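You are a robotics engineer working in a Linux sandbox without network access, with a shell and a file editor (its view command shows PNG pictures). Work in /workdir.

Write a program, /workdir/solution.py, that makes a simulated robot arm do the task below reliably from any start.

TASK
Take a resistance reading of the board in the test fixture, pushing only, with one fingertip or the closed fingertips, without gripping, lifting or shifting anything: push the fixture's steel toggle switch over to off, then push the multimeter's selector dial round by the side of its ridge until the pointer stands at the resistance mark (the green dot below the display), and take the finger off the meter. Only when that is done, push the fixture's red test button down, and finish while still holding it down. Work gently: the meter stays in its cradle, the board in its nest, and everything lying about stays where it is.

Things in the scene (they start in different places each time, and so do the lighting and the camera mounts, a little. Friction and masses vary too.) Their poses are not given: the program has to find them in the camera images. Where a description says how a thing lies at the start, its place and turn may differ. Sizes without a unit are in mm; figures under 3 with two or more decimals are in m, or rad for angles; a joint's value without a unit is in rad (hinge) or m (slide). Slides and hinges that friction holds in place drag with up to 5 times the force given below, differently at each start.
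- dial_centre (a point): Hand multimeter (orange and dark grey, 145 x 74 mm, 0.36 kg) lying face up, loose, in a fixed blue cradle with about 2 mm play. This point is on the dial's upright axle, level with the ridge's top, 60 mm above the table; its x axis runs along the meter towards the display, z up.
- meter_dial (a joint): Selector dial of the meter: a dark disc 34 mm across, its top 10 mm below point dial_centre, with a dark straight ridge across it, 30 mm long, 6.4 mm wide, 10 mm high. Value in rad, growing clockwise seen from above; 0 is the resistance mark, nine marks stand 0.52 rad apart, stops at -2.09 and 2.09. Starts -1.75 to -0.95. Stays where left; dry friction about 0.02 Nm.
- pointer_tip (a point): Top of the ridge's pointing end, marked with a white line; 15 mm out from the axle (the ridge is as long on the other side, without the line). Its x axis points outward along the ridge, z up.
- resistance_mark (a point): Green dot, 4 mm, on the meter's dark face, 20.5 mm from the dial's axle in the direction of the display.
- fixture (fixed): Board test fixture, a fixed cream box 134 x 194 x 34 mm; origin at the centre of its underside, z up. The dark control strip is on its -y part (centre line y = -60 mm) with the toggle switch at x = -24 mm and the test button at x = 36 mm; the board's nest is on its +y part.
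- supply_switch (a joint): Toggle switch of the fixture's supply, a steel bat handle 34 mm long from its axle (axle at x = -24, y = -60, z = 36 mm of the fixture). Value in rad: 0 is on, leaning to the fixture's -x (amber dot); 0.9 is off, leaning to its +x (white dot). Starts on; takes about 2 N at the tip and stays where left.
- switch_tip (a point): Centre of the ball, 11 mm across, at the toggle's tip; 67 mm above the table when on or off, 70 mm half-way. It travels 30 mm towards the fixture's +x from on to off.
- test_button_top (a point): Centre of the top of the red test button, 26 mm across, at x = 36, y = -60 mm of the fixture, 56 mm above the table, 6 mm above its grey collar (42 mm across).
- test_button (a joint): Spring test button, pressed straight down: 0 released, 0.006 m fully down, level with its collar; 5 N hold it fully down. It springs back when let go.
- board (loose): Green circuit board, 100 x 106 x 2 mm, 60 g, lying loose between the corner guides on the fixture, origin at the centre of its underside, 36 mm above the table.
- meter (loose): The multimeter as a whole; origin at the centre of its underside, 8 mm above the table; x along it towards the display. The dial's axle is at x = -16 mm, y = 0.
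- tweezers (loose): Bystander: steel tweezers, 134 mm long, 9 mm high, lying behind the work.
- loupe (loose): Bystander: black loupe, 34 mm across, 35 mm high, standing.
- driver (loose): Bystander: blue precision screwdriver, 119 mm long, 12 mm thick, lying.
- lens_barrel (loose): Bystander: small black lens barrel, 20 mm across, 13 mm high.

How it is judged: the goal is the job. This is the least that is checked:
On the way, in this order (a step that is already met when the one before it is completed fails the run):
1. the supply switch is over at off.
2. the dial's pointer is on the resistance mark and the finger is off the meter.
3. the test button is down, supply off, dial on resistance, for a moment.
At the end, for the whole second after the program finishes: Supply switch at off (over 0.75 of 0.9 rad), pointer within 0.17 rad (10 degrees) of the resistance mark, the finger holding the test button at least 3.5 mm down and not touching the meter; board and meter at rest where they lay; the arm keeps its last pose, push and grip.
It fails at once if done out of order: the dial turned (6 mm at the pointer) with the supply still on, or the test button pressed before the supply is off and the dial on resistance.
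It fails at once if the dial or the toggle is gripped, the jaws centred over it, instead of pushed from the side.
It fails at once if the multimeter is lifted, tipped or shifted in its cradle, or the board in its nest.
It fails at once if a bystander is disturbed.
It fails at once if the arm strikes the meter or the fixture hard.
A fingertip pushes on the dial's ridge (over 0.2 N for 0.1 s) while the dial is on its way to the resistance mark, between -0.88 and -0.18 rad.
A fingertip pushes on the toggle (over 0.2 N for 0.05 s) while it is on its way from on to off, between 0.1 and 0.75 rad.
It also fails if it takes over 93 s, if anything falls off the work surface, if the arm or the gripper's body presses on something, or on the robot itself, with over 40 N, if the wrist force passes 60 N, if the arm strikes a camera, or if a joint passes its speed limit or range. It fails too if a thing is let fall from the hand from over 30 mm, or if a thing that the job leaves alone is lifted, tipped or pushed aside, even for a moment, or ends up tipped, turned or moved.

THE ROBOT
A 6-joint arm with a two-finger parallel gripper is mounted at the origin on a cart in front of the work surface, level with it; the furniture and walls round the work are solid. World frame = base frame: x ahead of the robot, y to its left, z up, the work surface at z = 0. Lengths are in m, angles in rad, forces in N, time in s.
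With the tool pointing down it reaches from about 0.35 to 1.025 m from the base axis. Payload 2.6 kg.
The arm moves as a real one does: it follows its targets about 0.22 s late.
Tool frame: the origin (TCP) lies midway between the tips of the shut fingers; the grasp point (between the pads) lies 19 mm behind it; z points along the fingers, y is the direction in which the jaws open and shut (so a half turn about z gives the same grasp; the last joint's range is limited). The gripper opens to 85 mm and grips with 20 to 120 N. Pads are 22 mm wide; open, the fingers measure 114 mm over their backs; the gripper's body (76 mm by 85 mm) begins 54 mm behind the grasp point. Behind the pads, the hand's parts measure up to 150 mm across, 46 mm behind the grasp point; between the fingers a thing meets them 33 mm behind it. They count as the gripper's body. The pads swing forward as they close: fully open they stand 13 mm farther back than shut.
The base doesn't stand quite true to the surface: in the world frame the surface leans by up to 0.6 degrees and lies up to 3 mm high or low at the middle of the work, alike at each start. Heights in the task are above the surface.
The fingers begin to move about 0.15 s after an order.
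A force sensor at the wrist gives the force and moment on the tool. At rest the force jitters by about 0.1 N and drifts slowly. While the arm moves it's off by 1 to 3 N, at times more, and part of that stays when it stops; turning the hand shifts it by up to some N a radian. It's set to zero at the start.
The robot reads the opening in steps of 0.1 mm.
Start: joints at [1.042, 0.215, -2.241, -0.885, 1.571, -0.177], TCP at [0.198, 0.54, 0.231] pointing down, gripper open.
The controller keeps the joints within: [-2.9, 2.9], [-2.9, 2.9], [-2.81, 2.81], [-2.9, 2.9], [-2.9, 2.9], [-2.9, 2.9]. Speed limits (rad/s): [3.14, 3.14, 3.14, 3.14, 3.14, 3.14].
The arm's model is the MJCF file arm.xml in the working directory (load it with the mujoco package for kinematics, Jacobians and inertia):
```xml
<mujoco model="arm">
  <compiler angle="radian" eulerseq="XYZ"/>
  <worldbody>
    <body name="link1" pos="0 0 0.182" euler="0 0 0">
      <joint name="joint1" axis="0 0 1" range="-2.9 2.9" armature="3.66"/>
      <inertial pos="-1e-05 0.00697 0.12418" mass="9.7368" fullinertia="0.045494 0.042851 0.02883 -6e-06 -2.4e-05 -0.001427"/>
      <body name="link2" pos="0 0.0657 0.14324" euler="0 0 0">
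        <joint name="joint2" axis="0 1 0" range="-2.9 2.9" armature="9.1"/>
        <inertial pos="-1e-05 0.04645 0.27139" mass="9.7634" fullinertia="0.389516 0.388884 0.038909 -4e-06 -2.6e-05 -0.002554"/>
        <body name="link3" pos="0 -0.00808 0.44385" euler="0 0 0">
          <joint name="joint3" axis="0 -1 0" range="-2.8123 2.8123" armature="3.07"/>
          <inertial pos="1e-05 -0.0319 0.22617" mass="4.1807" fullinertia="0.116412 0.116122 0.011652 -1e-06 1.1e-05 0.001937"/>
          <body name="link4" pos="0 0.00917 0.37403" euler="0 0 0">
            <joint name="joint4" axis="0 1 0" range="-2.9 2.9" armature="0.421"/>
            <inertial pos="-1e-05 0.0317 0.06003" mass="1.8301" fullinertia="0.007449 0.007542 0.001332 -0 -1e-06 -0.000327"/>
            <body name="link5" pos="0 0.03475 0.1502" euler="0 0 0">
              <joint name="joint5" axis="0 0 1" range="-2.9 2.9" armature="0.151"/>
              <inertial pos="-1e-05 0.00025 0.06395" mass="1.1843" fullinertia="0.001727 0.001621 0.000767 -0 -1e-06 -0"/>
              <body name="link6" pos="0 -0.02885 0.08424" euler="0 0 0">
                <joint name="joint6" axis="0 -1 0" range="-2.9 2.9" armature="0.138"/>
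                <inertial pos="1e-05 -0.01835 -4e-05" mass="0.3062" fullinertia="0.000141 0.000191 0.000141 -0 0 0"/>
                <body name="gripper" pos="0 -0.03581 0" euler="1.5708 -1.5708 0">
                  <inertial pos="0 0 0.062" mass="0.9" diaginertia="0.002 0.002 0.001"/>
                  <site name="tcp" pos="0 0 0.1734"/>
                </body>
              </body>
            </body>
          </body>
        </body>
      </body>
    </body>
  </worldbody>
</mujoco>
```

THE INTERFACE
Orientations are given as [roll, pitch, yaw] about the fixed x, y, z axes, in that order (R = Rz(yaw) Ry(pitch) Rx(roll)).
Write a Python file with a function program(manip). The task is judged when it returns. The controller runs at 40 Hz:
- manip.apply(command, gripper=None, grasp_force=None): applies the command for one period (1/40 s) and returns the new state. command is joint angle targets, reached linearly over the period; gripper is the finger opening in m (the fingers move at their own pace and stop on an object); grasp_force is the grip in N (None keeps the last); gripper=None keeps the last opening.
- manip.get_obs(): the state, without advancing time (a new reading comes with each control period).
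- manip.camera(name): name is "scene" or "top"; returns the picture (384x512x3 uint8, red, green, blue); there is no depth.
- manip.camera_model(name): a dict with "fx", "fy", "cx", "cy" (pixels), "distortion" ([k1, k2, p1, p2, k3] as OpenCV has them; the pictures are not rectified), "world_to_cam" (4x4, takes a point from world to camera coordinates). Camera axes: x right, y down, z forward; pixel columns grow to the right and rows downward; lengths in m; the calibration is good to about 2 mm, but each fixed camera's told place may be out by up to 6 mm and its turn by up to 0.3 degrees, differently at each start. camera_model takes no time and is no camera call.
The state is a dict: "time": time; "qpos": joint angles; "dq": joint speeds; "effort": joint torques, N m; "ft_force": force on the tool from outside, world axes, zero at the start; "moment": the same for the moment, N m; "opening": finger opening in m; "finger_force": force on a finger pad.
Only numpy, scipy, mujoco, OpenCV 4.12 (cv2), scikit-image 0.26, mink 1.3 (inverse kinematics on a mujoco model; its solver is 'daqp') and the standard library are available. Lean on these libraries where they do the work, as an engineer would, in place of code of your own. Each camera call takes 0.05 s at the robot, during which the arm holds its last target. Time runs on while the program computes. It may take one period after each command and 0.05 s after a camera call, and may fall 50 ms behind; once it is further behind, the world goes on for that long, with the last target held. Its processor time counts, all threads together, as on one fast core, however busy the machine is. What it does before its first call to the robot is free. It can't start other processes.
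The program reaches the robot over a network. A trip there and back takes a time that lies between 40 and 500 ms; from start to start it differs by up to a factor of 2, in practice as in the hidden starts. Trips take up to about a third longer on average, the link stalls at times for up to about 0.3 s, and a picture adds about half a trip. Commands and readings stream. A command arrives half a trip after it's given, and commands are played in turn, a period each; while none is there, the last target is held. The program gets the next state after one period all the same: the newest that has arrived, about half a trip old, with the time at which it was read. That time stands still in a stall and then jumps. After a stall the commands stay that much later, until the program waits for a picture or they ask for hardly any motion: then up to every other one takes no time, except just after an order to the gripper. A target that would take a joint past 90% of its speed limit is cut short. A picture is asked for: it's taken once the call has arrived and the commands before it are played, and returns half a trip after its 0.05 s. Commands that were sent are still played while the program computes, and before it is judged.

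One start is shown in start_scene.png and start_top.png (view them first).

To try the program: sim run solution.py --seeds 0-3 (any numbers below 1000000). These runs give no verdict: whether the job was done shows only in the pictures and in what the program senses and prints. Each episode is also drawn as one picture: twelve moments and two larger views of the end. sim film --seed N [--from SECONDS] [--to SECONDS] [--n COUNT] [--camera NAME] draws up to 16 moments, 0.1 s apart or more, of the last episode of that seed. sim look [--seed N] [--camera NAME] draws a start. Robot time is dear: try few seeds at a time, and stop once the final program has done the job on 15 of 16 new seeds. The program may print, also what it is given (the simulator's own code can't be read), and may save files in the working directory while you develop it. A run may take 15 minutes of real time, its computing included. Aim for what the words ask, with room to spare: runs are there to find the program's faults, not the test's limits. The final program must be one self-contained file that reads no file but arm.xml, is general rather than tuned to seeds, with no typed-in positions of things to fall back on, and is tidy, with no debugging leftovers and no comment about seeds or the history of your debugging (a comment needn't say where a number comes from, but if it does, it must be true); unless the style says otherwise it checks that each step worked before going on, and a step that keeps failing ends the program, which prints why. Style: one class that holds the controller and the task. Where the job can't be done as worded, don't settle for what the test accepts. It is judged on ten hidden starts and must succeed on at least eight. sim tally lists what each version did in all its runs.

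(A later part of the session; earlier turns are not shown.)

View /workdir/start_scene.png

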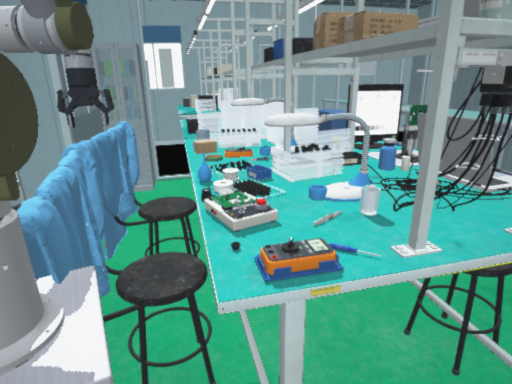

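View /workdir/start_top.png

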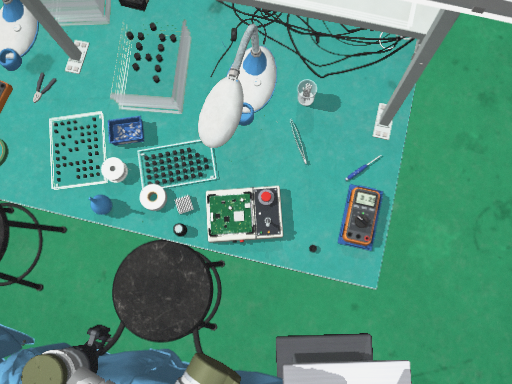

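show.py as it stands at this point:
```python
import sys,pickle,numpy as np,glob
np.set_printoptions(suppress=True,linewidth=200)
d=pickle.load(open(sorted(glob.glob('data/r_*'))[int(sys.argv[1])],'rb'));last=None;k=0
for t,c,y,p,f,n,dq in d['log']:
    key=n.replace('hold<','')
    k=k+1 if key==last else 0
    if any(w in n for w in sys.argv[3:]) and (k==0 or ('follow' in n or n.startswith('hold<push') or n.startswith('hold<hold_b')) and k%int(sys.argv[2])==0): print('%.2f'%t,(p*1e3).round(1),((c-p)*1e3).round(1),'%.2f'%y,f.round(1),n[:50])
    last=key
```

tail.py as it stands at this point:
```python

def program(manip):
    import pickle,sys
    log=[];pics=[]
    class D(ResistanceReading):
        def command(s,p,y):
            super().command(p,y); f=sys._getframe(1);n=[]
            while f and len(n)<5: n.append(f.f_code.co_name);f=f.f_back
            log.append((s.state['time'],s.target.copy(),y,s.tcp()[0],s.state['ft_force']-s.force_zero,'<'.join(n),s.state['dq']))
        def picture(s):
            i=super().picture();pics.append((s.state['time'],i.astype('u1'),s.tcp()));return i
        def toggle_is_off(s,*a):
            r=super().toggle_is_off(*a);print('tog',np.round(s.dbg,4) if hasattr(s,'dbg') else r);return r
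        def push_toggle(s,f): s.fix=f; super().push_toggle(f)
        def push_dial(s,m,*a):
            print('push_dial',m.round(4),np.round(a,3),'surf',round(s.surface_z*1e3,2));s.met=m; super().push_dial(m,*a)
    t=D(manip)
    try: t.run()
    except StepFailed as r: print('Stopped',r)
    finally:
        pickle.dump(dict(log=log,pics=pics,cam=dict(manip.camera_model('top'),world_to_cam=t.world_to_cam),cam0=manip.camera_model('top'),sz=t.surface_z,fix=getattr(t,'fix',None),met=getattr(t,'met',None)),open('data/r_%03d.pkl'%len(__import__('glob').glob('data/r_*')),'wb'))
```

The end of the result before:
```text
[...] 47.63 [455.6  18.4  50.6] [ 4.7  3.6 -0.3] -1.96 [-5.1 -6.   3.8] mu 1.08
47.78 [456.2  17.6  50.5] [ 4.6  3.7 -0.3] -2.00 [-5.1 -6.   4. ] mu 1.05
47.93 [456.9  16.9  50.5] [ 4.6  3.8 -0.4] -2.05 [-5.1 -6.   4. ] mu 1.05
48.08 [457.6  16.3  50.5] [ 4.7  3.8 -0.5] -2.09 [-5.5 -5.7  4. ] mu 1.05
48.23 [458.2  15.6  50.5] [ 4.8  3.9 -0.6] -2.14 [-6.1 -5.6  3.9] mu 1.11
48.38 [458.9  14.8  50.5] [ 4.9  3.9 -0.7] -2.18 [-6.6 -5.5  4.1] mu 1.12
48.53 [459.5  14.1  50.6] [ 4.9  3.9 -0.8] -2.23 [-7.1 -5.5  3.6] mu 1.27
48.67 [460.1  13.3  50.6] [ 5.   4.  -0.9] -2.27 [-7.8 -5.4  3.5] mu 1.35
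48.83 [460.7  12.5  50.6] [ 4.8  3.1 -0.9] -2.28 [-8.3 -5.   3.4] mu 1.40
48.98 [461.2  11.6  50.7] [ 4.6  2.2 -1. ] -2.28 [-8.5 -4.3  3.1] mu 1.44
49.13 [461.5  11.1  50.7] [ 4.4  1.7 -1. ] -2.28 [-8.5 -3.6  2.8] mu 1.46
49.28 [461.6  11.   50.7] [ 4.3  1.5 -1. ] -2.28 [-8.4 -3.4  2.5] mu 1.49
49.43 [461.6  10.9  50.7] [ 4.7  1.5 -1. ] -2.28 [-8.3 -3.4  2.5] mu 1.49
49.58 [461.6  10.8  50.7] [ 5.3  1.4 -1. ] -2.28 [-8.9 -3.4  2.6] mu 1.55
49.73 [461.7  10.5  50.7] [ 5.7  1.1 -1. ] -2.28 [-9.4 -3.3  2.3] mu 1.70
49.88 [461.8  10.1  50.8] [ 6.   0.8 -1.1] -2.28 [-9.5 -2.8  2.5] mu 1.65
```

```bash
cd /workdir; python show.py 2 6 push_toggle | grep -v lower_ | cut -c1-110| head -48; python show.py 3 6 push_toggle | grep -v lower_ | cut -c1-110|head -80; python - <<'E'
import pickle,numpy as np,glob
for f in sorted(glob.glob('data/r_*')):
    L=pickle.load(open(f,'rb'))['log'];l=max(L,key=lambda l:np.linalg.norm(l[4]));print(f,l[0],l[4],l[5])
E
```

```text
9.69 [406.5 118.8 110.8] [-0.6  0.1 -0.8] -0.00 [-1.4  0.3  0.2] move<travel<push_toggle<push_toggle<switch_of
12.72 [401.8 116.8  65.9] [ 1.4  0.1 -3.9] -0.32 [-0.9 -0.   0.4] hold<settle<tare<push_toggle<push_toggle
13.35 [403.3 116.9  62.1] [-0.   0.  -0.1] -0.32 [-0.1  0.2  0.4] hold<tare<push_toggle<push_toggle<switch_off
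13.49 [403.3 116.9  62.1] [ 0.2 -0.  -0.1] -0.32 [ 0.   0.1 -0.1] follow<glide<push_toggle<push_toggle<switch_
13.64 [403.3 116.9  62. ] [ 1.6 -0.5 -0. ] -0.32 [-0.   0.  -0.1] follow<glide<push_toggle<push_toggle<switch_
13.79 [404.  116.9  62.2] [ 2.3 -1.  -0.2] -0.32 [ 0.2  0.3 -0.7] follow<glide<push_toggle<push_toggle<switch_
13.94 [405.5 116.6  62.1] [ 2.3 -1.1 -0.1] -0.32 [-0.   0.1 -0.5] follow<glide<push_toggle<push_toggle<switch_
14.09 [405.6 116.   60.5] [ 3.7 -1.   1.5] -0.32 [-0.3  0.2 -0.2] follow<glide<push_toggle<push_toggle<switch_
14.24 [407.3 115.5  61.1] [ 3.4 -1.   0.9] -0.32 [ 0.   0.4 -0.1] follow<glide<push_toggle<push_toggle<switch_
14.39 [409.  115.   61.7] [ 3.1 -1.   0.3] -0.32 [-0.3 -0.1 -0.4] follow<glide<push_toggle<push_toggle<switch_
14.54 [410.1 114.7  61.7] [ 3.4 -1.1  0.3] -0.32 [-2.8  1.   1. ] follow<glide<push_toggle<push_toggle<switch_
14.69 [410.5 114.6  61.6] [ 4.5 -1.5  0.4] -0.32 [-9.6  2.1  5.8] follow<glide<push_toggle<push_toggle<switch_
14.83 [410.8 114.5  61.5] [ 5.6 -1.9  0.5] -0.32 [-15.1   3.3  11.6] follow<glide<push_toggle<push_toggle<swit
14.99 [412.3 114.1  62. ] [ 5.2 -1.8 -0. ] -0.32 [-18.8   2.8  19.5] move<push_toggle<push_toggle<switch_off<r
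15.30 [415.  113.4  62.6] [-5.1  1.3 -0.4] -0.32 [-15.    2.   16.6] move<rise<push_toggle<push_toggle<switch_
18.15 [533.6 -60.  110. ] [-0.1  0.1  0. ] -0.32 [-0.2  0.3 -0.4] move<travel<push_toggle<push_toggle<switch_o
22.15 [401.8 116.9  65.9] [ 1.5  0.  -3.9] -0.32 [-0.2  0.5 -0.1] hold<settle<tare<push_toggle<push_toggle
22.73 [403.3 116.9  62.1] [ 0.  -0.  -0.1] -0.32 [ 0.1  0.6 -0. ] hold<tare<push_toggle<push_toggle<switch_off
22.88 [403.3 116.9  62.1] [ 0.2 -0.1 -0.1] -0.32 [0.  0.2 0. ] follow<glide<push_toggle<push_toggle<switch_off
23.03 [403.3 116.9  62. ] [ 1.7 -0.6 -0. ] -0.32 [-0.   0.  -0.1] follow<glide<push_toggle<push_toggle<switch_
23.18 [404.  117.   62.2] [ 2.4 -1.1 -0.2] -0.32 [ 0.2 -0.  -0.2] follow<glide<push_toggle<push_toggle<switch_
23.33 [405.4 117.   62.1] [ 2.4 -1.6 -0.1] -0.32 [-0.1 -0.1  0.3] follow<glide<push_toggle<push_toggle<switch_
23.47 [405.3 117.   60.6] [ 4.  -2.   1.4] -0.32 [ 0.1 -0.  -0.2] follow<glide<push_toggle<push_toggle<switch_
23.63 [407.1 116.3  61.2] [ 3.5 -1.8  0.8] -0.32 [-0.2 -0.2 -0.4] follow<glide<push_toggle<push_toggle<switch_
23.78 [409.  115.4  61.7] [ 3.1 -1.4  0.3] -0.32 [ 0.3 -0.  -0.3] follow<glide<push_toggle<push_toggle<switch_
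23.93 [410.5 114.6  61.9] [ 3.  -1.1  0.1] -0.32 [ 0.1 -0.1 -0.4] follow<glide<push_toggle<push_toggle<switch_
24.07 [412. 114.  62.] [ 2.9 -1.   0. ] -0.32 [-0.2 -0.3 -0.5] follow<glide<push_toggle<push_toggle<switch_off
24.23 [413.5 113.5  62. ] [ 2.9 -0.9  0. ] -0.32 [-0.1  0.  -0.1] follow<glide<push_toggle<push_toggle<switch_
24.38 [414.5 113.2  61.9] [ 3.3 -1.1  0.1] -0.32 [-2.4  0.6  1.3] follow<glide<push_toggle<push_toggle<switch_
24.52 [414.9 113.2  61.7] [ 4.4 -1.5  0.3] -0.32 [-9.4  2.   6.7] follow<glide<push_toggle<push_toggle<switch_
24.68 [415.9 112.9  61.9] [ 4.8 -1.6  0.1] -0.32 [-12.7   2.2  12.3] follow<glide<push_toggle<push_toggle<swit
24.83 [417.8 112.3  62.3] [ 4.4 -1.6 -0.3] -0.32 [-12.4   1.4  13.4] follow<glide<push_toggle<push_toggle<swit
24.98 [419.3 111.9  62.3] [ 4.2 -1.6 -0.3] -0.32 [-11.2   1.3  12.2] follow<glide<push_toggle<push_toggle<swit
25.13 [421.  111.4  62.2] [ 4.  -1.5 -0.2] -0.32 [-9.4  2.2 10.7] follow<glide<push_toggle<push_toggle<switch_
25.27 [422.4 110.9  62.2] [ 4.  -1.6 -0.2] -0.32 [-9.1  1.7 10.7] follow<glide<push_toggle<push_toggle<switch_
25.43 [424.  110.4  62.2] [ 3.9 -1.5 -0.2] -0.32 [-8.7  1.7  9.7] follow<glide<push_toggle<push_toggle<switch_
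25.57 [425.5 109.9  62.2] [ 3.8 -1.5 -0.2] -0.32 [-7.8  1.7  8.7] follow<glide<push_toggle<push_toggle<switch_
25.73 [426.9 109.5  62.2] [ 3.8 -1.5 -0.2] -0.32 [-7.   1.8  8.3] follow<glide<push_toggle<push_toggle<switch_
25.88 [428.5 108.9  62.2] [ 3.6 -1.5 -0.2] -0.32 [-7.   1.8  7.9] follow<glide<push_toggle<push_toggle<switch_
26.02 [429.9 108.5  62.2] [ 3.5 -1.4 -0.2] -0.32 [-6.4  1.4  7.3] follow<glide<push_toggle<push_toggle<switch_
26.18 [431.3 108.   62.2] [ 2.5 -1.1 -0.2] -0.32 [-6.4  1.8  6.8] follow<glide<push_toggle<push_toggle<switch_
26.33 [432.3 107.7  62.1] [ 1.8 -0.8 -0.1] -0.32 [-5.7  1.7  6.4] follow<glide<push_toggle<push_toggle<switch_
26.48 [432.8 107.5  62.1] [ 1.6 -0.8 -0.1] -0.32 [-5.9  1.9  6.1] follow<glide<push_toggle<push_toggle<switch_
26.62 [433.2 107.4  62. ] [ 1.6 -0.8 -0. ] -0.32 [-6.   1.7  5.9] follow<glide<push_toggle<push_toggle<switch_
26.77 [433.5 107.3  62. ] [ 1.7 -0.8  0. ] -0.32 [-6.   1.5  5.8] follow<glide<push_toggle<push_toggle<switch_
26.80 [433.6 107.3  62. ] [ 1.8 -0.8  0. ] -0.32 [-6.1  1.4  6. ] hold<follow<glide<push_toggle<push_toggle
26.98 [434.  107.1  61.9] [ 1.5 -0.7  0.1] -0.32 [-5.9  1.7  5.5] follow<glide<push_toggle<push_toggle<switch_
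27.13 [434.1 107.1  61.9] [ 1.7 -0.8  0.1] -0.32 [-5.7  1.6  5.3] follow<glide<push_toggle<push_toggle<switch_
9.34 [495.4 126.1 110. ] [-0.   0.2  0. ] -0.00 [-0.5 -0.6 -0. ] move<travel<push_toggle<push_toggle<switch_of
12.54 [483.6 131.   65.6] [ 1.   0.1 -3.6] -0.52 [-0.1  0.1 -0.1] hold<settle<tare<push_toggle<push_toggle
13.09 [484.4 131.2  62. ] [ 0.2 -0.2 -0. ] -0.52 [-0.2  0.3 -0.1] hold<tare<push_toggle<push_toggle<switch_off
13.24 [484.5 131.2  62. ] [ 0.3 -0.3 -0. ] -0.52 [-0.3 -0.1 -0.1] follow<glide<push_toggle<push_toggle<switch_
13.39 [484.6 131.2  62. ] [ 1.6 -1.  -0. ] -0.52 [-0.   0.   0.2] follow<glide<push_toggle<push_toggle<switch_
13.54 [485.3 131.3  62.3] [ 2.1 -1.8 -0.3] -0.52 [-0.5  0.2  0.1] follow<glide<push_toggle<push_toggle<switch_
13.69 [486.9 131.4  62.8] [ 1.9 -2.7 -0.8] -0.52 [ 0.3  0.1 -0.1] follow<glide<push_toggle<push_toggle<switch_
13.84 [487.9 130.8  62.6] [ 2.1 -2.9 -0.6] -0.52 [ 0.3 -0.2 -0.3] follow<glide<push_toggle<push_toggle<switch_
13.99 [488.9 129.4  62.1] [ 2.4 -2.2 -0.1] -0.52 [-0.   0.3 -0.2] follow<glide<push_toggle<push_toggle<switch_
14.14 [490.1 128.1  61.8] [ 2.6 -1.7  0.2] -0.52 [0.3 0.4 0.4] follow<glide<push_toggle<push_toggle<switch_off
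14.29 [490.9 127.6  61.6] [ 3.  -1.9  0.4] -0.52 [-3.2  1.7  2.3] follow<glide<push_toggle<push_toggle<switch_
14.44 [491.3 127.5  61.3] [ 4.  -2.5  0.7] -0.52 [-10.2   4.    9.8] follow<glide<push_toggle<push_toggle<swit
14.59 [491.7 127.4  61.2] [ 4.9 -3.2  0.8] -0.52 [-16.8   5.8  17.5] follow<glide<push_toggle<push_toggle<swit
14.69 [492.6 127.   61.5] [ 4.5 -3.1  0.5] -0.52 [-19.9   5.1  23.2] move<push_toggle<push_toggle<switch_off<r
14.98 [494.8 125.9  61.4] [-4.5  1.9  0.8] -0.52 [-10.1   4.6  11.5] move<rise<push_toggle<push_toggle<switch_
17.52 [440.2   1.4 110. ] [ 0.   0.2 -0. ] -0.52 [-0.   0.2 -0.6] move<travel<push_toggle<push_toggle<switch_o
21.08 [484.7 131.1  66. ] [-0.1 -0.  -4. ] -0.52 [ 0.5  0.5 -0.1] hold<settle<tare<push_toggle<push_toggle
21.63 [484.7 131.1  62.1] [-0.  -0.  -0.1] -0.52 [ 0.2  0.  -0. ] hold<tare<push_toggle<push_toggle<switch_off
21.77 [484.7 131.1  62.1] [ 0.2 -0.1 -0.1] -0.52 [-0.1  0.   0.1] follow<glide<push_toggle<push_toggle<switch_
21.93 [484.6 131.1  62. ] [ 1.5 -0.9 -0. ] -0.52 [-0.1 -0.1 -0. ] follow<glide<push_toggle<push_toggle<switch_
22.07 [485.3 131.1  62.3] [ 2.1 -1.7 -0.3] -0.52 [ 0.4 -0.3 -0.1] follow<glide<push_toggle<push_toggle<switch_
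22.23 [486.9 131.2  62.9] [ 1.8 -2.5 -0.9] -0.52 [-0.1 -0.   0.2] follow<glide<push_toggle<push_toggle<switch_
22.38 [487.9 131.   62.7] [ 2.2 -3.1 -0.7] -0.52 [ 0.4 -0.1  0.4] follow<glide<push_toggle<push_toggle<switch_
22.53 [488.9 129.6  62.1] [ 2.5 -2.4 -0.1] -0.52 [-0.2 -0.4 -0.2] follow<glide<push_toggle<push_toggle<switch_
22.68 [490.  128.3  61.9] [ 2.6 -1.8  0.1] -0.52 [-0.3  0.2  0.2] follow<glide<push_toggle<push_toggle<switch_
22.83 [491.3 127.2  61.7] [ 2.7 -1.5  0.3] -0.52 [-0.7  0.2 -0.1] follow<glide<push_toggle<push_toggle<switch_
22.98 [492.5 126.3  61.5] [ 2.7 -1.4  0.5] -0.52 [-0.3  0.3  0.1] follow<glide<push_toggle<push_toggle<switch_
23.13 [493.8 125.6  61.5] [ 2.8 -1.4  0.5] -0.52 [-0.6 -0.1  0.5] follow<glide<push_toggle<push_toggle<switch_
23.28 [494.3 125.4  61.2] [ 3.6 -2.   0.8] -0.52 [-6.3  1.9  5.2] follow<glide<push_toggle<push_toggle<switch_
23.43 [494.7 125.3  61.1] [ 4.4 -2.6  0.9] -0.52 [-12.4   3.2  11.9] follow<glide<push_toggle<push_toggle<swit
23.58 [496.3 124.5  61.3] [ 4.1 -2.6  0.7] -0.52 [-12.4   2.5  14.2] follow<glide<push_toggle<push_toggle<swit
23.73 [497.9 123.7  61.4] [ 3.9 -2.6  0.6] -0.52 [-10.4   3.   12.3] follow<glide<push_toggle<push_toggle<swit
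23.88 [499.4 122.9  61.4] [ 3.7 -2.5  0.6] -0.52 [-8.9  3.  11.1] follow<glide<push_toggle<push_toggle<switch_
24.02 [500.7 122.2  61.4] [ 3.7 -2.5  0.6] -0.52 [-8.5  3.4  9.6] follow<glide<push_toggle<push_toggle<switch_
24.18 [502.2 121.4  61.4] [ 3.5 -2.5  0.6] -0.52 [-7.1  3.3  9.4] follow<glide<push_toggle<push_toggle<switch_
24.33 [503.6 120.6  61.4] [ 3.4 -2.4  0.6] -0.52 [-7.1  2.9  9.1] follow<glide<push_toggle<push_toggle<switch_
24.48 [504.8 119.8  61.4] [ 3.4 -2.4  0.6] -0.52 [-6.6  3.1  8.2] follow<glide<push_toggle<push_toggle<switch_
24.62 [505.9 119.2  61.2] [ 3.7 -2.6  0.8] -0.52 [-5.6  3.   7.1] follow<glide<push_toggle<push_toggle<switch_
24.78 [507.3 118.4  61.3] [ 3.6 -2.5  0.7] -0.52 [-5.7  2.8  6.7] follow<glide<push_toggle<push_toggle<switch_
24.93 [508.7 117.6  61.3] [ 3.4 -2.4  0.7] -0.52 [-5.3  2.8  6.6] follow<glide<push_toggle<push_toggle<switch_
25.06 [509.7 117.   61.3] [ 2.6 -1.9  0.7] -0.52 [-5.1  2.9  5.8] follow<glide<push_toggle<push_toggle<switch_
25.06 [509.7 117.   61.3] [ 2.7 -2.   0.7] -0.52 [-5.1  2.9  5.8] hold<follow<glide<push_toggle<push_toggle
25.23 [510.9 116.3  61.3] [ 1.6 -1.3  0.7] -0.52 [-4.6  3.1  5.1] follow<glide<push_toggle<push_toggle<switch_
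25.38 [511.3 116.   61.2] [ 1.5 -1.3  0.8] -0.52 [-4.7  2.9  4.7] follow<glide<push_toggle<push_toggle<switch_
25.53 [511.6 115.8  61.2] [ 1.5 -1.3  0.8] -0.52 [-4.8  3.   4.9] follow<glide<push_toggle<push_toggle<switch_
25.68 [511.9 115.7  61.2] [ 1.6 -1.3  0.8] -0.52 [-4.8  3.1  4.4] follow<glide<push_toggle<push_toggle<switch_
25.83 [512.2 115.5  61.2] [ 1.6 -1.3  0.8] -0.52 [-4.5  3.1  4.3] follow<glide<push_toggle<push_toggle<switch_
25.98 [512.5 115.3  61.1] [ 1.6 -1.3  0.9] -0.52 [-4.5  3.2  4.1] follow<glide<push_toggle<push_toggle<switch_
26.13 [512.8 115.2  61.1] [ 1.7 -1.3  0.9] -0.52 [-4.4  3.4  3.9] follow<glide<push_toggle<push_toggle<switch_
26.28 [513.  115.   61.1] [ 1.7 -1.4  0.9] -0.52 [-4.5  3.3  3.4] follow<glide<push_toggle<push_toggle<switch_
26.43 [513.3 114.8  61. ] [ 1.8 -1.4  1. ] -0.52 [-4.7  3.3  3.2] follow<glide<push_toggle<push_toggle<switch_
26.57 [513.5 114.7  61. ] [ 1.9 -1.4  1. ] -0.52 [-4.4  3.1  2.8] follow<glide<push_toggle<push_toggle<switch_
26.73 [513.8 114.5  60.9] [ 1.9 -1.5  1.1] -0.52 [-5.1  2.9  2.5] follow<glide<push_toggle<push_toggle<switch_
26.88 [514.1 114.3  60.9] [ 2.  -1.5  1.1] -0.52 [-4.8  3.   2.7] follow<glide<push_toggle<push_toggle<switch_
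27.02 [514.3 114.2  60.9] [ 2.1 -1.5  1.1] -0.52 [-4.7  3.3  2. ] follow<glide<push_toggle<push_toggle<switch_
27.18 [514.6 114.   60.8] [ 2.1 -1.5  1.2] -0.52 [-4.7  3.8  1.9] follow<glide<push_toggle<push_toggle<switch_
27.33 [514.9 113.9  60.8] [ 2.2 -1.6  1.2] -0.52 [-4.9  3.7  1.6] follow<glide<push_toggle<push_toggle<switch_
27.48 [515.1 113.7  60.7] [ 2.3 -1.6  1.3] -0.52 [-4.9  3.7  1.4] follow<glide<push_toggle<push_toggle<switch_
27.63 [515.3 113.6  60.7] [ 2.3 -1.6  1.3] -0.52 [-4.9  3.9  0.8] follow<glide<push_toggle<push_toggle<switch_
27.78 [515.6 113.4  60.6] [ 2.4 -1.7  1.4] -0.52 [-4.7  4.3  0.9] follow<glide<push_toggle<push_toggle<switch_
27.93 [515.8 113.3  60.5] [ 2.5 -1.7  1.5] -0.52 [-4.9  4.7  0.1] follow<glide<push_toggle<push_toggle<switch_
28.08 [516.1 113.1  60.5] [ 2.6 -1.8  1.5] -0.52 [-4.7  4.9  0.1] follow<glide<push_toggle<push_toggle<switch_
28.23 [516.3 113.   60.4] [ 2.7 -1.8  1.6] -0.52 [-4.7  4.9 -0.2] follow<glide<push_toggle<push_toggle<switch_
28.36 [516.5 112.9  60.4] [ 2.8 -1.9  1.6] -0.52 [-5.   5.  -0.6] follow<glide<push_toggle<push_toggle<switch_
28.53 [516.7 112.8  60.3] [ 3.  -2.   1.7] -0.52 [-5.6  5.3 -0.2] follow<glide<push_toggle<push_toggle<switch_
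28.61 [516.7 112.8  60.3] [ 2.9 -2.   1.7] -0.52 [-6.2  5.6  0.4] move<push_toggle<push_toggle<switch_off<run
28.91 [516.8 112.8  60.2] [-4.  2.  2.] -0.52 [-7.8  6.   2.2] move<rise<push_toggle<push_toggle<switch_off
data/r_000.pkl 14.2667 [-9.17185006 -2.88081434 11.46780485] follow<glide<push_toggle<push_toggle<switch_off
data/r_001.pkl 14.2667 [-13.75399809  -2.00847099  18.68077819] follow<glide<push_toggle<push_toggle<switch_off
data/r_002.pkl 15.15 [-21.00163334   1.60001593  25.94690726] move<push_toggle<push_toggle<switch_off<run
data/r_003.pkl 14.7833 [-22.82906783   4.78834768  28.45377562] move<push_toggle<push_toggle<switch_off<run
```

```bash
cd /workdir; sed -i "s/,s.state\['dq'\]))/,(s.state['qpos'].copy(),s.ik.q.copy(),s.state['effort'].copy())))/" tail.py
cp base.py ex4.py; cat >> ex4.py <<'E'
def program(manip):
    a=A(manip); a.go(a.p,a.R,gripper=0.,grasp_force=60)
    a.move([.52,.0,.12],down(-.5)); a.wait(1); c=a.p.copy(); a.tag='c'
    for i in range(40*12):
        t=i/40*.8; a.go(c+.006*np.array([np.sin(t),np.cos(t)-1,0]),a.R)
    a.wait(1.5)
    pickle.dump(a.log,open('data/ex4.pkl','wb'))
E
sim run ex4.py --seeds 1; python - <<'E'
import pickle,numpy as np,mujoco
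np.set_printoptions(suppress=True,linewidth=200)
L=[l for l in pickle.load(open('data/ex4.pkl','rb')) if l['tag']=='c']
T=np.array([l['time'] for l in L]);Q=np.array([l['qpos'] for l in L]);C=np.array([l['qc'] for l in L]);P=np.array([l['tcp'] for l in L]);PC=np.array([l['cmd'] for l in L])
for lag in range(8,16): print(lag,np.median(np.linalg.norm(P[lag:]-PC[:-lag],axis=1))*1e3)
lag=11
for i in range(lag,len(L),8): print('%.2f'%T[i],((C[i-lag]-C[0])*1e3).round(1),((C[i-lag]-Q[i])*1e3).round(1),((PC[i-lag]-P[i])*1e3).round(1),(L[i]['effort']-L[0]['effort']).round(1))
E
```

```text
seed 1: ran (19.71 s)
  peaks (forces smoothed over 0.04 s; joint_speed as a share of its limit): {'wrist_N': 0.7, 'joint_speed': 0.18}
seed 1 drawn, picture: /workdir/pics/film_11_1.png
1 run
8 0.5752933065555429
9 0.4687231525455571
10 0.36506720166954854
11 0.27212797260951094
12 0.2083009451964626
13 0.18292510232308223
14 0.271378919938894
15 0.3764966585896419
5.12 [0. 0. 0. 0. 0. 0.] [-0.  -0.1 -0.4 -0.3  0.  -0. ] [-0.1  0.   0. ] [ 0.3  0.2  0.3  0.  -0.   0. ]
5.31 [0.2 0.8 2.6 1.8 0.  0.2] [0.2 0.1 0.3 0.2 0.  0.2] [0.1 0.1 0. ] [ 0.8  0.   0.1  0.  -0.   0.1]
5.51 [0.1 1.5 5.1 3.6 0.  0.1] [0.1 0.1 0.4 0.3 0.  0.1] [0.1 0.  0. ] [ 0.6 -0.1  0.1  0.  -0.   0.1]
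5.71 [-0.2  2.2  7.5  5.3 -0.  -0.2] [-0.2  0.1  0.4  0.3  0.  -0.2] [ 0.1 -0.2  0. ] [-0.8 -0.2  0.2  0.   0.  -0. ]
5.91 [-0.9  2.8  9.8  6.9 -0.  -0.9] [-0.2  0.1  0.4  0.3  0.  -0.9] [ 0.1 -0.1  0. ] [ 0.  -0.3  0.2  0.   0.  -0.4]
6.11 [-1.8  3.4 11.7  8.3 -0.  -1.8] [-0.1  0.1  0.3  0.2  0.  -1.8] [ 0.1 -0.1  0. ] [-0.  -0.3  0.2  0.   0.  -1.2]
6.31 [-3.   3.9 13.4  9.5 -0.  -3. ] [-0.1  0.1  0.3  0.2  0.  -2.9] [ 0.1 -0.1  0. ] [-0.1 -0.4  0.2  0.   0.  -2.3]
6.51 [-4.4  4.3 14.7 10.4 -0.  -4.4] [-0.2  0.1  0.3  0.2  0.  -1.2] [ 0.1 -0.1  0. ] [-0.1 -0.5  0.3 -0.   0.  -2.1]
6.71 [-6.   4.6 15.7 11.1 -0.  -6. ] [-0.2  0.   0.2  0.1  0.  -0.7] [ 0.1 -0.1  0. ] [-0.1 -0.5  0.3  0.   0.  -2.1]
6.91 [-7.7  4.8 16.3 11.5 -0.  -7.7] [-0.2  0.   0.1  0.1  0.  -0.4] [ 0.1 -0.1  0. ] [-0.  -0.5  0.3  0.   0.  -2.1]
7.11 [-9.5  4.8 16.4 11.6 -0.  -9.5] [-0.3  0.   0.1  0.1  0.  -0.3] [ 0.  -0.1  0. ] [-0.  -0.5  0.3 -0.   0.  -2.1]
7.32 [-11.3   4.7  16.2  11.4  -0.  -11.3] [-0.2 -0.1 -0.2 -0.1  0.  -0.2] [-0.1 -0.1  0. ] [-0.  -1.3 -0.8 -0.2  0.  -2.1]
7.50 [-13.2   4.5  15.5  11.   -0.  -13.2] [-0.4 -0.3 -0.8 -0.6  0.  -0.4] [-0.3 -0.1  0. ] [-0.  -3.  -3.5 -0.9  0.  -2.1]
7.72 [-15.    4.2  14.5  10.2  -0.  -15. ] [-0.2 -0.6 -1.9 -1.3  0.  -0.2] [-0.7  0.   0. ] [-0.  -6.8 -9.9 -2.5  0.  -2.1]
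7.91 [-16.7   3.8  13.    9.2  -0.  -16.7] [-0.3 -1.  -3.3 -2.3  0.  -0.3] [-1.2  0.1  0. ] [ -0.  -12.2 -19.2  -4.8   0.   -2.1]
8.11 [-18.3   3.3  11.3   8.   -0.  -18.3] [-0.3 -1.5 -1.6 -3.5  0.  -0.3] [ 0.2 -0.2  1.1] [  0.  -20.3 -17.6  -8.3   0.   -2.1]
8.31 [-19.7   2.7   9.3   6.6  -0.  -19.7] [-0.2 -2.1 -0.8 -1.6  0.  -0.2] [ 0.3 -0.2  1.2] [ -0.  -31.2 -17.9  -7.9   0.   -2.1]
8.51 [-21.   2.   7.   5.  -0. -21.] [-0.2 -2.7 -0.5 -0.8  0.  -0.2] [ 0.4 -0.2  1.4] [  0.  -45.1 -17.9  -7.9   0.1  -2.1]
8.71 [-22.    1.3   4.6   3.3  -0.  -22. ] [-0.2 -1.5 -0.5 -0.4  0.  -0.2] [ 0.1 -0.1  0.7] [ -0.  -43.7 -18.1  -7.8   0.1  -2.1]
8.91 [-22.7   0.6   2.    1.4  -0.  -22.7] [-0.1 -0.4 -0.4 -0.4  0.  -0.1] [-0.1 -0.1  0.2] [  0.  -43.7 -18.   -7.9   0.1  -2.1]
9.11 [-23.1  -0.2  -0.6  -0.4  -0.  -23.1] [-0.1 -0.2 -0.4 -0.3  0.  -0.1] [-0.1 -0.   0. ] [  0.  -43.8 -18.   -7.9   0.1  -2.1]
9.30 [-23.3  -0.9  -3.2  -2.3  -0.  -23.3] [-0.1 -0.1 -0.5 -0.4  0.  -0.1] [-0.2  0.  -0. ] [  0.  -43.7 -18.   -7.9   0.1  -2.1]
9.51 [-23.2  -1.6  -5.7  -4.   -0.  -23.2] [ 0.1 -0.1 -0.4 -0.3  0.   0.1] [-0.2  0.1 -0. ] [  0.8 -43.6 -18.1  -7.9   0.1  -2.1]
9.71 [-22.7  -2.3  -8.   -5.7  -0.  -22.7] [ 0.5 -0.1 -0.4 -0.3  0.   0.5] [-0.1  0.3 -0. ] [  3.  -43.5 -18.1  -7.9   0.1  -1.8]
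9.91 [-22.   -2.9 -10.2  -7.3  -0.  -22. ] [ 1.3 -0.1 -0.4 -0.3  0.   1.3] [-0.1  0.7 -0. ] [  7.2 -43.4 -18.1  -7.9   0.1  -1.3]
10.11 [-21.   -3.5 -12.1  -8.6  -0.  -21. ] [ 2.3 -0.1 -0.3 -0.2  0.   2.3] [-0.1  1.2 -0. ] [ 14.1 -43.4 -18.2  -7.9   0.1  -0.3]
10.32 [-19.7  -3.9 -13.7  -9.8  -0.  -19.7] [ 2.4 -0.  -0.2 -0.2  0.   1.5] [-0.1  1.2 -0. ] [ 16.7 -43.3 -18.2  -7.9   0.1   0. ]
10.52 [-18.2  -4.2 -14.9 -10.6  -0.  -18.2] [ 1.  -0.  -0.2 -0.1  0.   0.7] [-0.1  0.5 -0. ] [ 16.6 -43.2 -18.2  -7.9   0.1  -0. ]
10.71 [-16.6  -4.5 -15.7 -11.2  -0.  -16.6] [ 0.4 -0.  -0.2 -0.1  0.   0.5] [-0.1  0.2 -0. ] [ 16.6 -43.2 -18.2  -7.9   0.1   0. ]
10.91 [-14.8  -4.6 -16.2 -11.6  -0.  -14.8] [ 0.2 -0.  -0.1 -0.1  0.   0.4] [-0.   0.1 -0. ] [ 16.6 -43.2 -18.2  -7.9   0.1  -0. ]
11.11 [-13.   -4.6 -16.2 -11.6  -0.  -13. ] [ 0.2 -0.  -0.  -0.   0.   0.3] [-0.   0.1 -0. ] [ 16.6 -43.  -18.   -7.8   0.1   0. ]
11.32 [-11.1  -4.5 -15.8 -11.3  -0.  -11.1] [0.2 0.1 0.4 0.3 0.  0.2] [ 0.1  0.1 -0. ] [ 16.6 -42.  -16.3  -7.4   0.1   0. ]
11.51 [ -9.2  -4.3 -14.9 -10.7  -0.   -9.2] [0.3 0.3 1.2 0.9 0.  0.3] [ 0.4  0.1 -0. ] [ 16.6 -39.7 -12.3  -6.4   0.1  -0. ]
11.71 [ -7.3  -3.9 -13.7  -9.8  -0.   -7.3] [0.3 0.7 2.4 1.7 0.  0.3] [ 0.9 -0.  -0. ] [ 16.6 -35.6  -5.   -4.6   0.1   0. ]
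11.91 [ -5.6  -3.5 -12.2  -8.7  -0.   -5.6] [ 0.2  1.1  3.   2.8 -0.   0.3] [ 0.9 -0.1 -0.3] [ 16.5 -29.4   0.4  -1.7   0.1  -0. ]
12.11 [ -4.1  -2.9 -10.3  -7.3  -0.   -4.1] [0.3 1.7 1.1 2.7 0.  0.3] [-0.3  0.2 -1.1] [ 16.6 -20.6  -0.3   0.    0.1   0. ]
12.31 [-2.7 -2.3 -8.1 -5.8 -0.  -2.7] [0.2 2.2 0.6 1.2 0.  0.2] [-0.3  0.2 -1.2] [16.6 -9.  -0.1 -0.   0.1 -0. ]
12.51 [-1.6 -1.7 -5.8 -4.1 -0.  -1.6] [0.2 2.9 0.5 0.6 0.  0.2] [-0.4  0.2 -1.5] [16.6  2.5  0.   0.   0.1  0. ]
12.71 [-0.7 -0.9 -3.3 -2.3 -0.  -0.7] [0.2 1.1 0.4 0.4 0.  0.2] [-0.   0.1 -0.5] [16.5 -0.   0.   0.   0.1 -0. ]
12.91 [-0.1 -0.2 -0.7 -0.5 -0.  -0.1] [0.1 0.3 0.4 0.3 0.  0.1] [ 0.1  0.  -0.1] [16.6 -0.   0.   0.   0.1 -0. ]
13.10 [0.2 0.6 1.9 1.4 0.  0.2] [0.1 0.2 0.5 0.4 0.  0.1] [ 0.2  0.  -0. ] [16.5 -0.   0.1  0.   0.1 -0. ]
13.32 [0.2 1.3 4.5 3.2 0.  0.2] [0.  0.1 0.3 0.2 0.  0. ] [ 0.1 -0.   0. ] [16.3 -0.1  0.1  0.   0.1 -0. ]
13.51 [-0.1  2.   6.9  4.9 -0.  -0.1] [-0.3  0.1  0.4  0.3  0.  -0.3] [ 0.2 -0.2  0. ] [14.9 -0.2  0.2  0.   0.1 -0.2]
13.71 [-0.7  2.7  9.2  6.5 -0.  -0.7] [-0.9  0.1  0.4  0.3  0.  -0.9] [ 0.1 -0.5  0. ] [11.8 -0.2  0.2  0.   0.1 -0.5]
13.90 [-1.6  3.3 11.2  7.9 -0.  -1.6] [-1.7  0.1  0.4  0.3  0.  -1.7] [ 0.2 -0.9  0. ] [ 6.6 -0.3  0.2  0.   0.1 -1.2]
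14.12 [-2.7  3.8 13.   9.2 -0.  -2.7] [-2.8  0.1  0.3  0.2 -0.  -2.6] [ 0.1 -1.5  0. ] [-0.7 -0.4  0.2  0.   0.1 -2.2]
14.31 [-4.   4.2 14.4 10.2 -0.  -4. ] [-1.8  0.1  0.3  0.2  0.  -1.1] [ 0.1 -0.9  0. ] [-0.1 -0.4  0.3  0.   0.1 -2.1]
14.51 [-5.5  4.5 15.5 10.9 -0.  -5.5] [-0.6  0.   0.2  0.1  0.  -0.6] [ 0.1 -0.3  0. ] [ 0.  -0.5  0.3  0.   0.1 -2.1]
14.71 [-7.2  4.7 16.1 11.4 -0.  -7.2] [-0.2  0.   0.2  0.1  0.  -0.4] [ 0.1 -0.1  0. ] [-0.  -0.5  0.3 -0.   0.1 -2.1]
14.91 [-9.   4.8 16.4 11.6 -0.  -9. ] [-0.2  0.   0.1  0.1  0.  -0.3] [ 0.  -0.1  0. ] [-0.  -0.5  0.3  0.   0.1 -2.1]
15.11 [-10.8   4.8  16.3  11.5  -0.  -10.8] [-0.3 -0.  -0.1 -0.1  0.  -0.3] [-0.  -0.1  0. ] [-0.  -0.9 -0.3 -0.1  0.1 -2.1]
15.32 [-12.7   4.6  15.7  11.1  -0.  -12.7] [-0.2 -0.2 -0.6 -0.4  0.  -0.2] [-0.2 -0.1  0. ] [-0.  -2.5 -2.8 -0.7  0.1 -2.1]
15.51 [-14.5   4.3  14.8  10.5  -0.  -14.5] [-0.3 -0.5 -1.6 -1.1  0.  -0.3] [-0.6 -0.   0. ] [-0.  -5.4 -7.7 -1.9  0.1 -2.1]
15.71 [-16.3   3.9  13.5   9.5  -0.  -16.3] [-0.3 -0.9 -2.9 -2.   0.  -0.3] [-1.1  0.1  0. ] [  0.1 -10.3 -15.9  -4.    0.1  -2.1]
15.92 [-17.9   3.5  11.8   8.4  -0.  -17.9] [-0.5 -1.4 -2.3 -3.2  0.  -0.5] [-0.3 -0.2  0.7] [ -0.1 -17.3 -17.6  -7.    0.1  -2.1]
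16.12 [-19.4   2.9   9.9   7.   -0.  -19.4] [-0.5 -1.9 -1.2 -2.2  0.  -0.5] [ 0.2 -0.3  1.1] [ -0.  -27.  -17.9  -7.8   0.2  -2.1]
16.31 [-20.7   2.2   7.7   5.4  -0.  -20.7] [-0.5 -2.5 -1.  -1.3  0.  -0.5] [ 0.2 -0.3  1.3] [ -0.  -39.  -17.9  -7.9   0.2  -2.1]
16.52 [-21.7   1.5   5.3   3.7  -0.  -21.7] [-0.3 -2.4 -0.8 -0.9  0.  -0.4] [ 0.2 -0.2  1.2] [  0.1 -44.8 -17.8  -8.    0.2  -2.1]
16.72 [-22.5   0.8   2.7   1.9  -0.  -22.5] [-0.3 -0.8 -0.8 -0.7  0.  -0.3] [-0.2 -0.1  0.3] [ -0.  -43.7 -18.   -7.9   0.2  -2.1]
16.91 [-23.1   0.    0.1   0.1  -0.  -23.1] [-0.2 -0.4 -1.  -0.7  0.  -0.2] [-0.3 -0.   0.1] [  0.  -43.8 -18.   -7.9   0.2  -2.1]
17.12 [-23.3  -0.6  -2.1  -1.5  -0.  -23.3] [-0.1 -0.2 -0.8 -0.6  0.  -0.1] [-0.3  0.   0. ] [ -0.  -43.5 -17.8  -7.9   0.2  -2.1]
17.32 [-23.3  -0.6  -2.1  -1.5  -0.  -23.3] [-0.  -0.  -0.2 -0.1  0.  -0. ] [-0.1  0.  -0. ] [ -0.  -43.7 -18.   -7.9   0.2  -2.1]
17.51 [-23.3  -0.6  -2.1  -1.5  -0.  -23.3] [-0. -0. -0. -0.  0. -0.] [-0.  0. -0.] [  0.  -43.7 -18.   -7.9   0.2  -2.1]
17.72 [-23.3  -0.6  -2.1  -1.5  -0.  -23.3] [-0. -0. -0. -0.  0. -0.] [-0.  0. -0.] [ -0.  -43.7 -18.   -7.9   0.2  -2.1]
17.91 [-23.3  -0.6  -2.1  -1.5  -0.  -23.3] [-0. -0. -0.  0.  0.  0.] [-0.  0. -0.] [ -0.  -43.7 -18.   -7.9   0.2  -2.1]
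18.11 [-23.3  -0.6  -2.1  -1.5  -0.  -23.3] [ 0. -0. -0.  0.  0. -0.] [-0.  0. -0.] [ -0.  -43.7 -18.   -7.9   0.2  -2.1]
18.31 [-23.3  -0.6  -2.1  -1.5  -0.  -23.3] [ 0. -0. -0. -0.  0.  0.] [-0.  0. -0.] [ -0.  -43.7 -18.   -7.9   0.2  -2.1]
```

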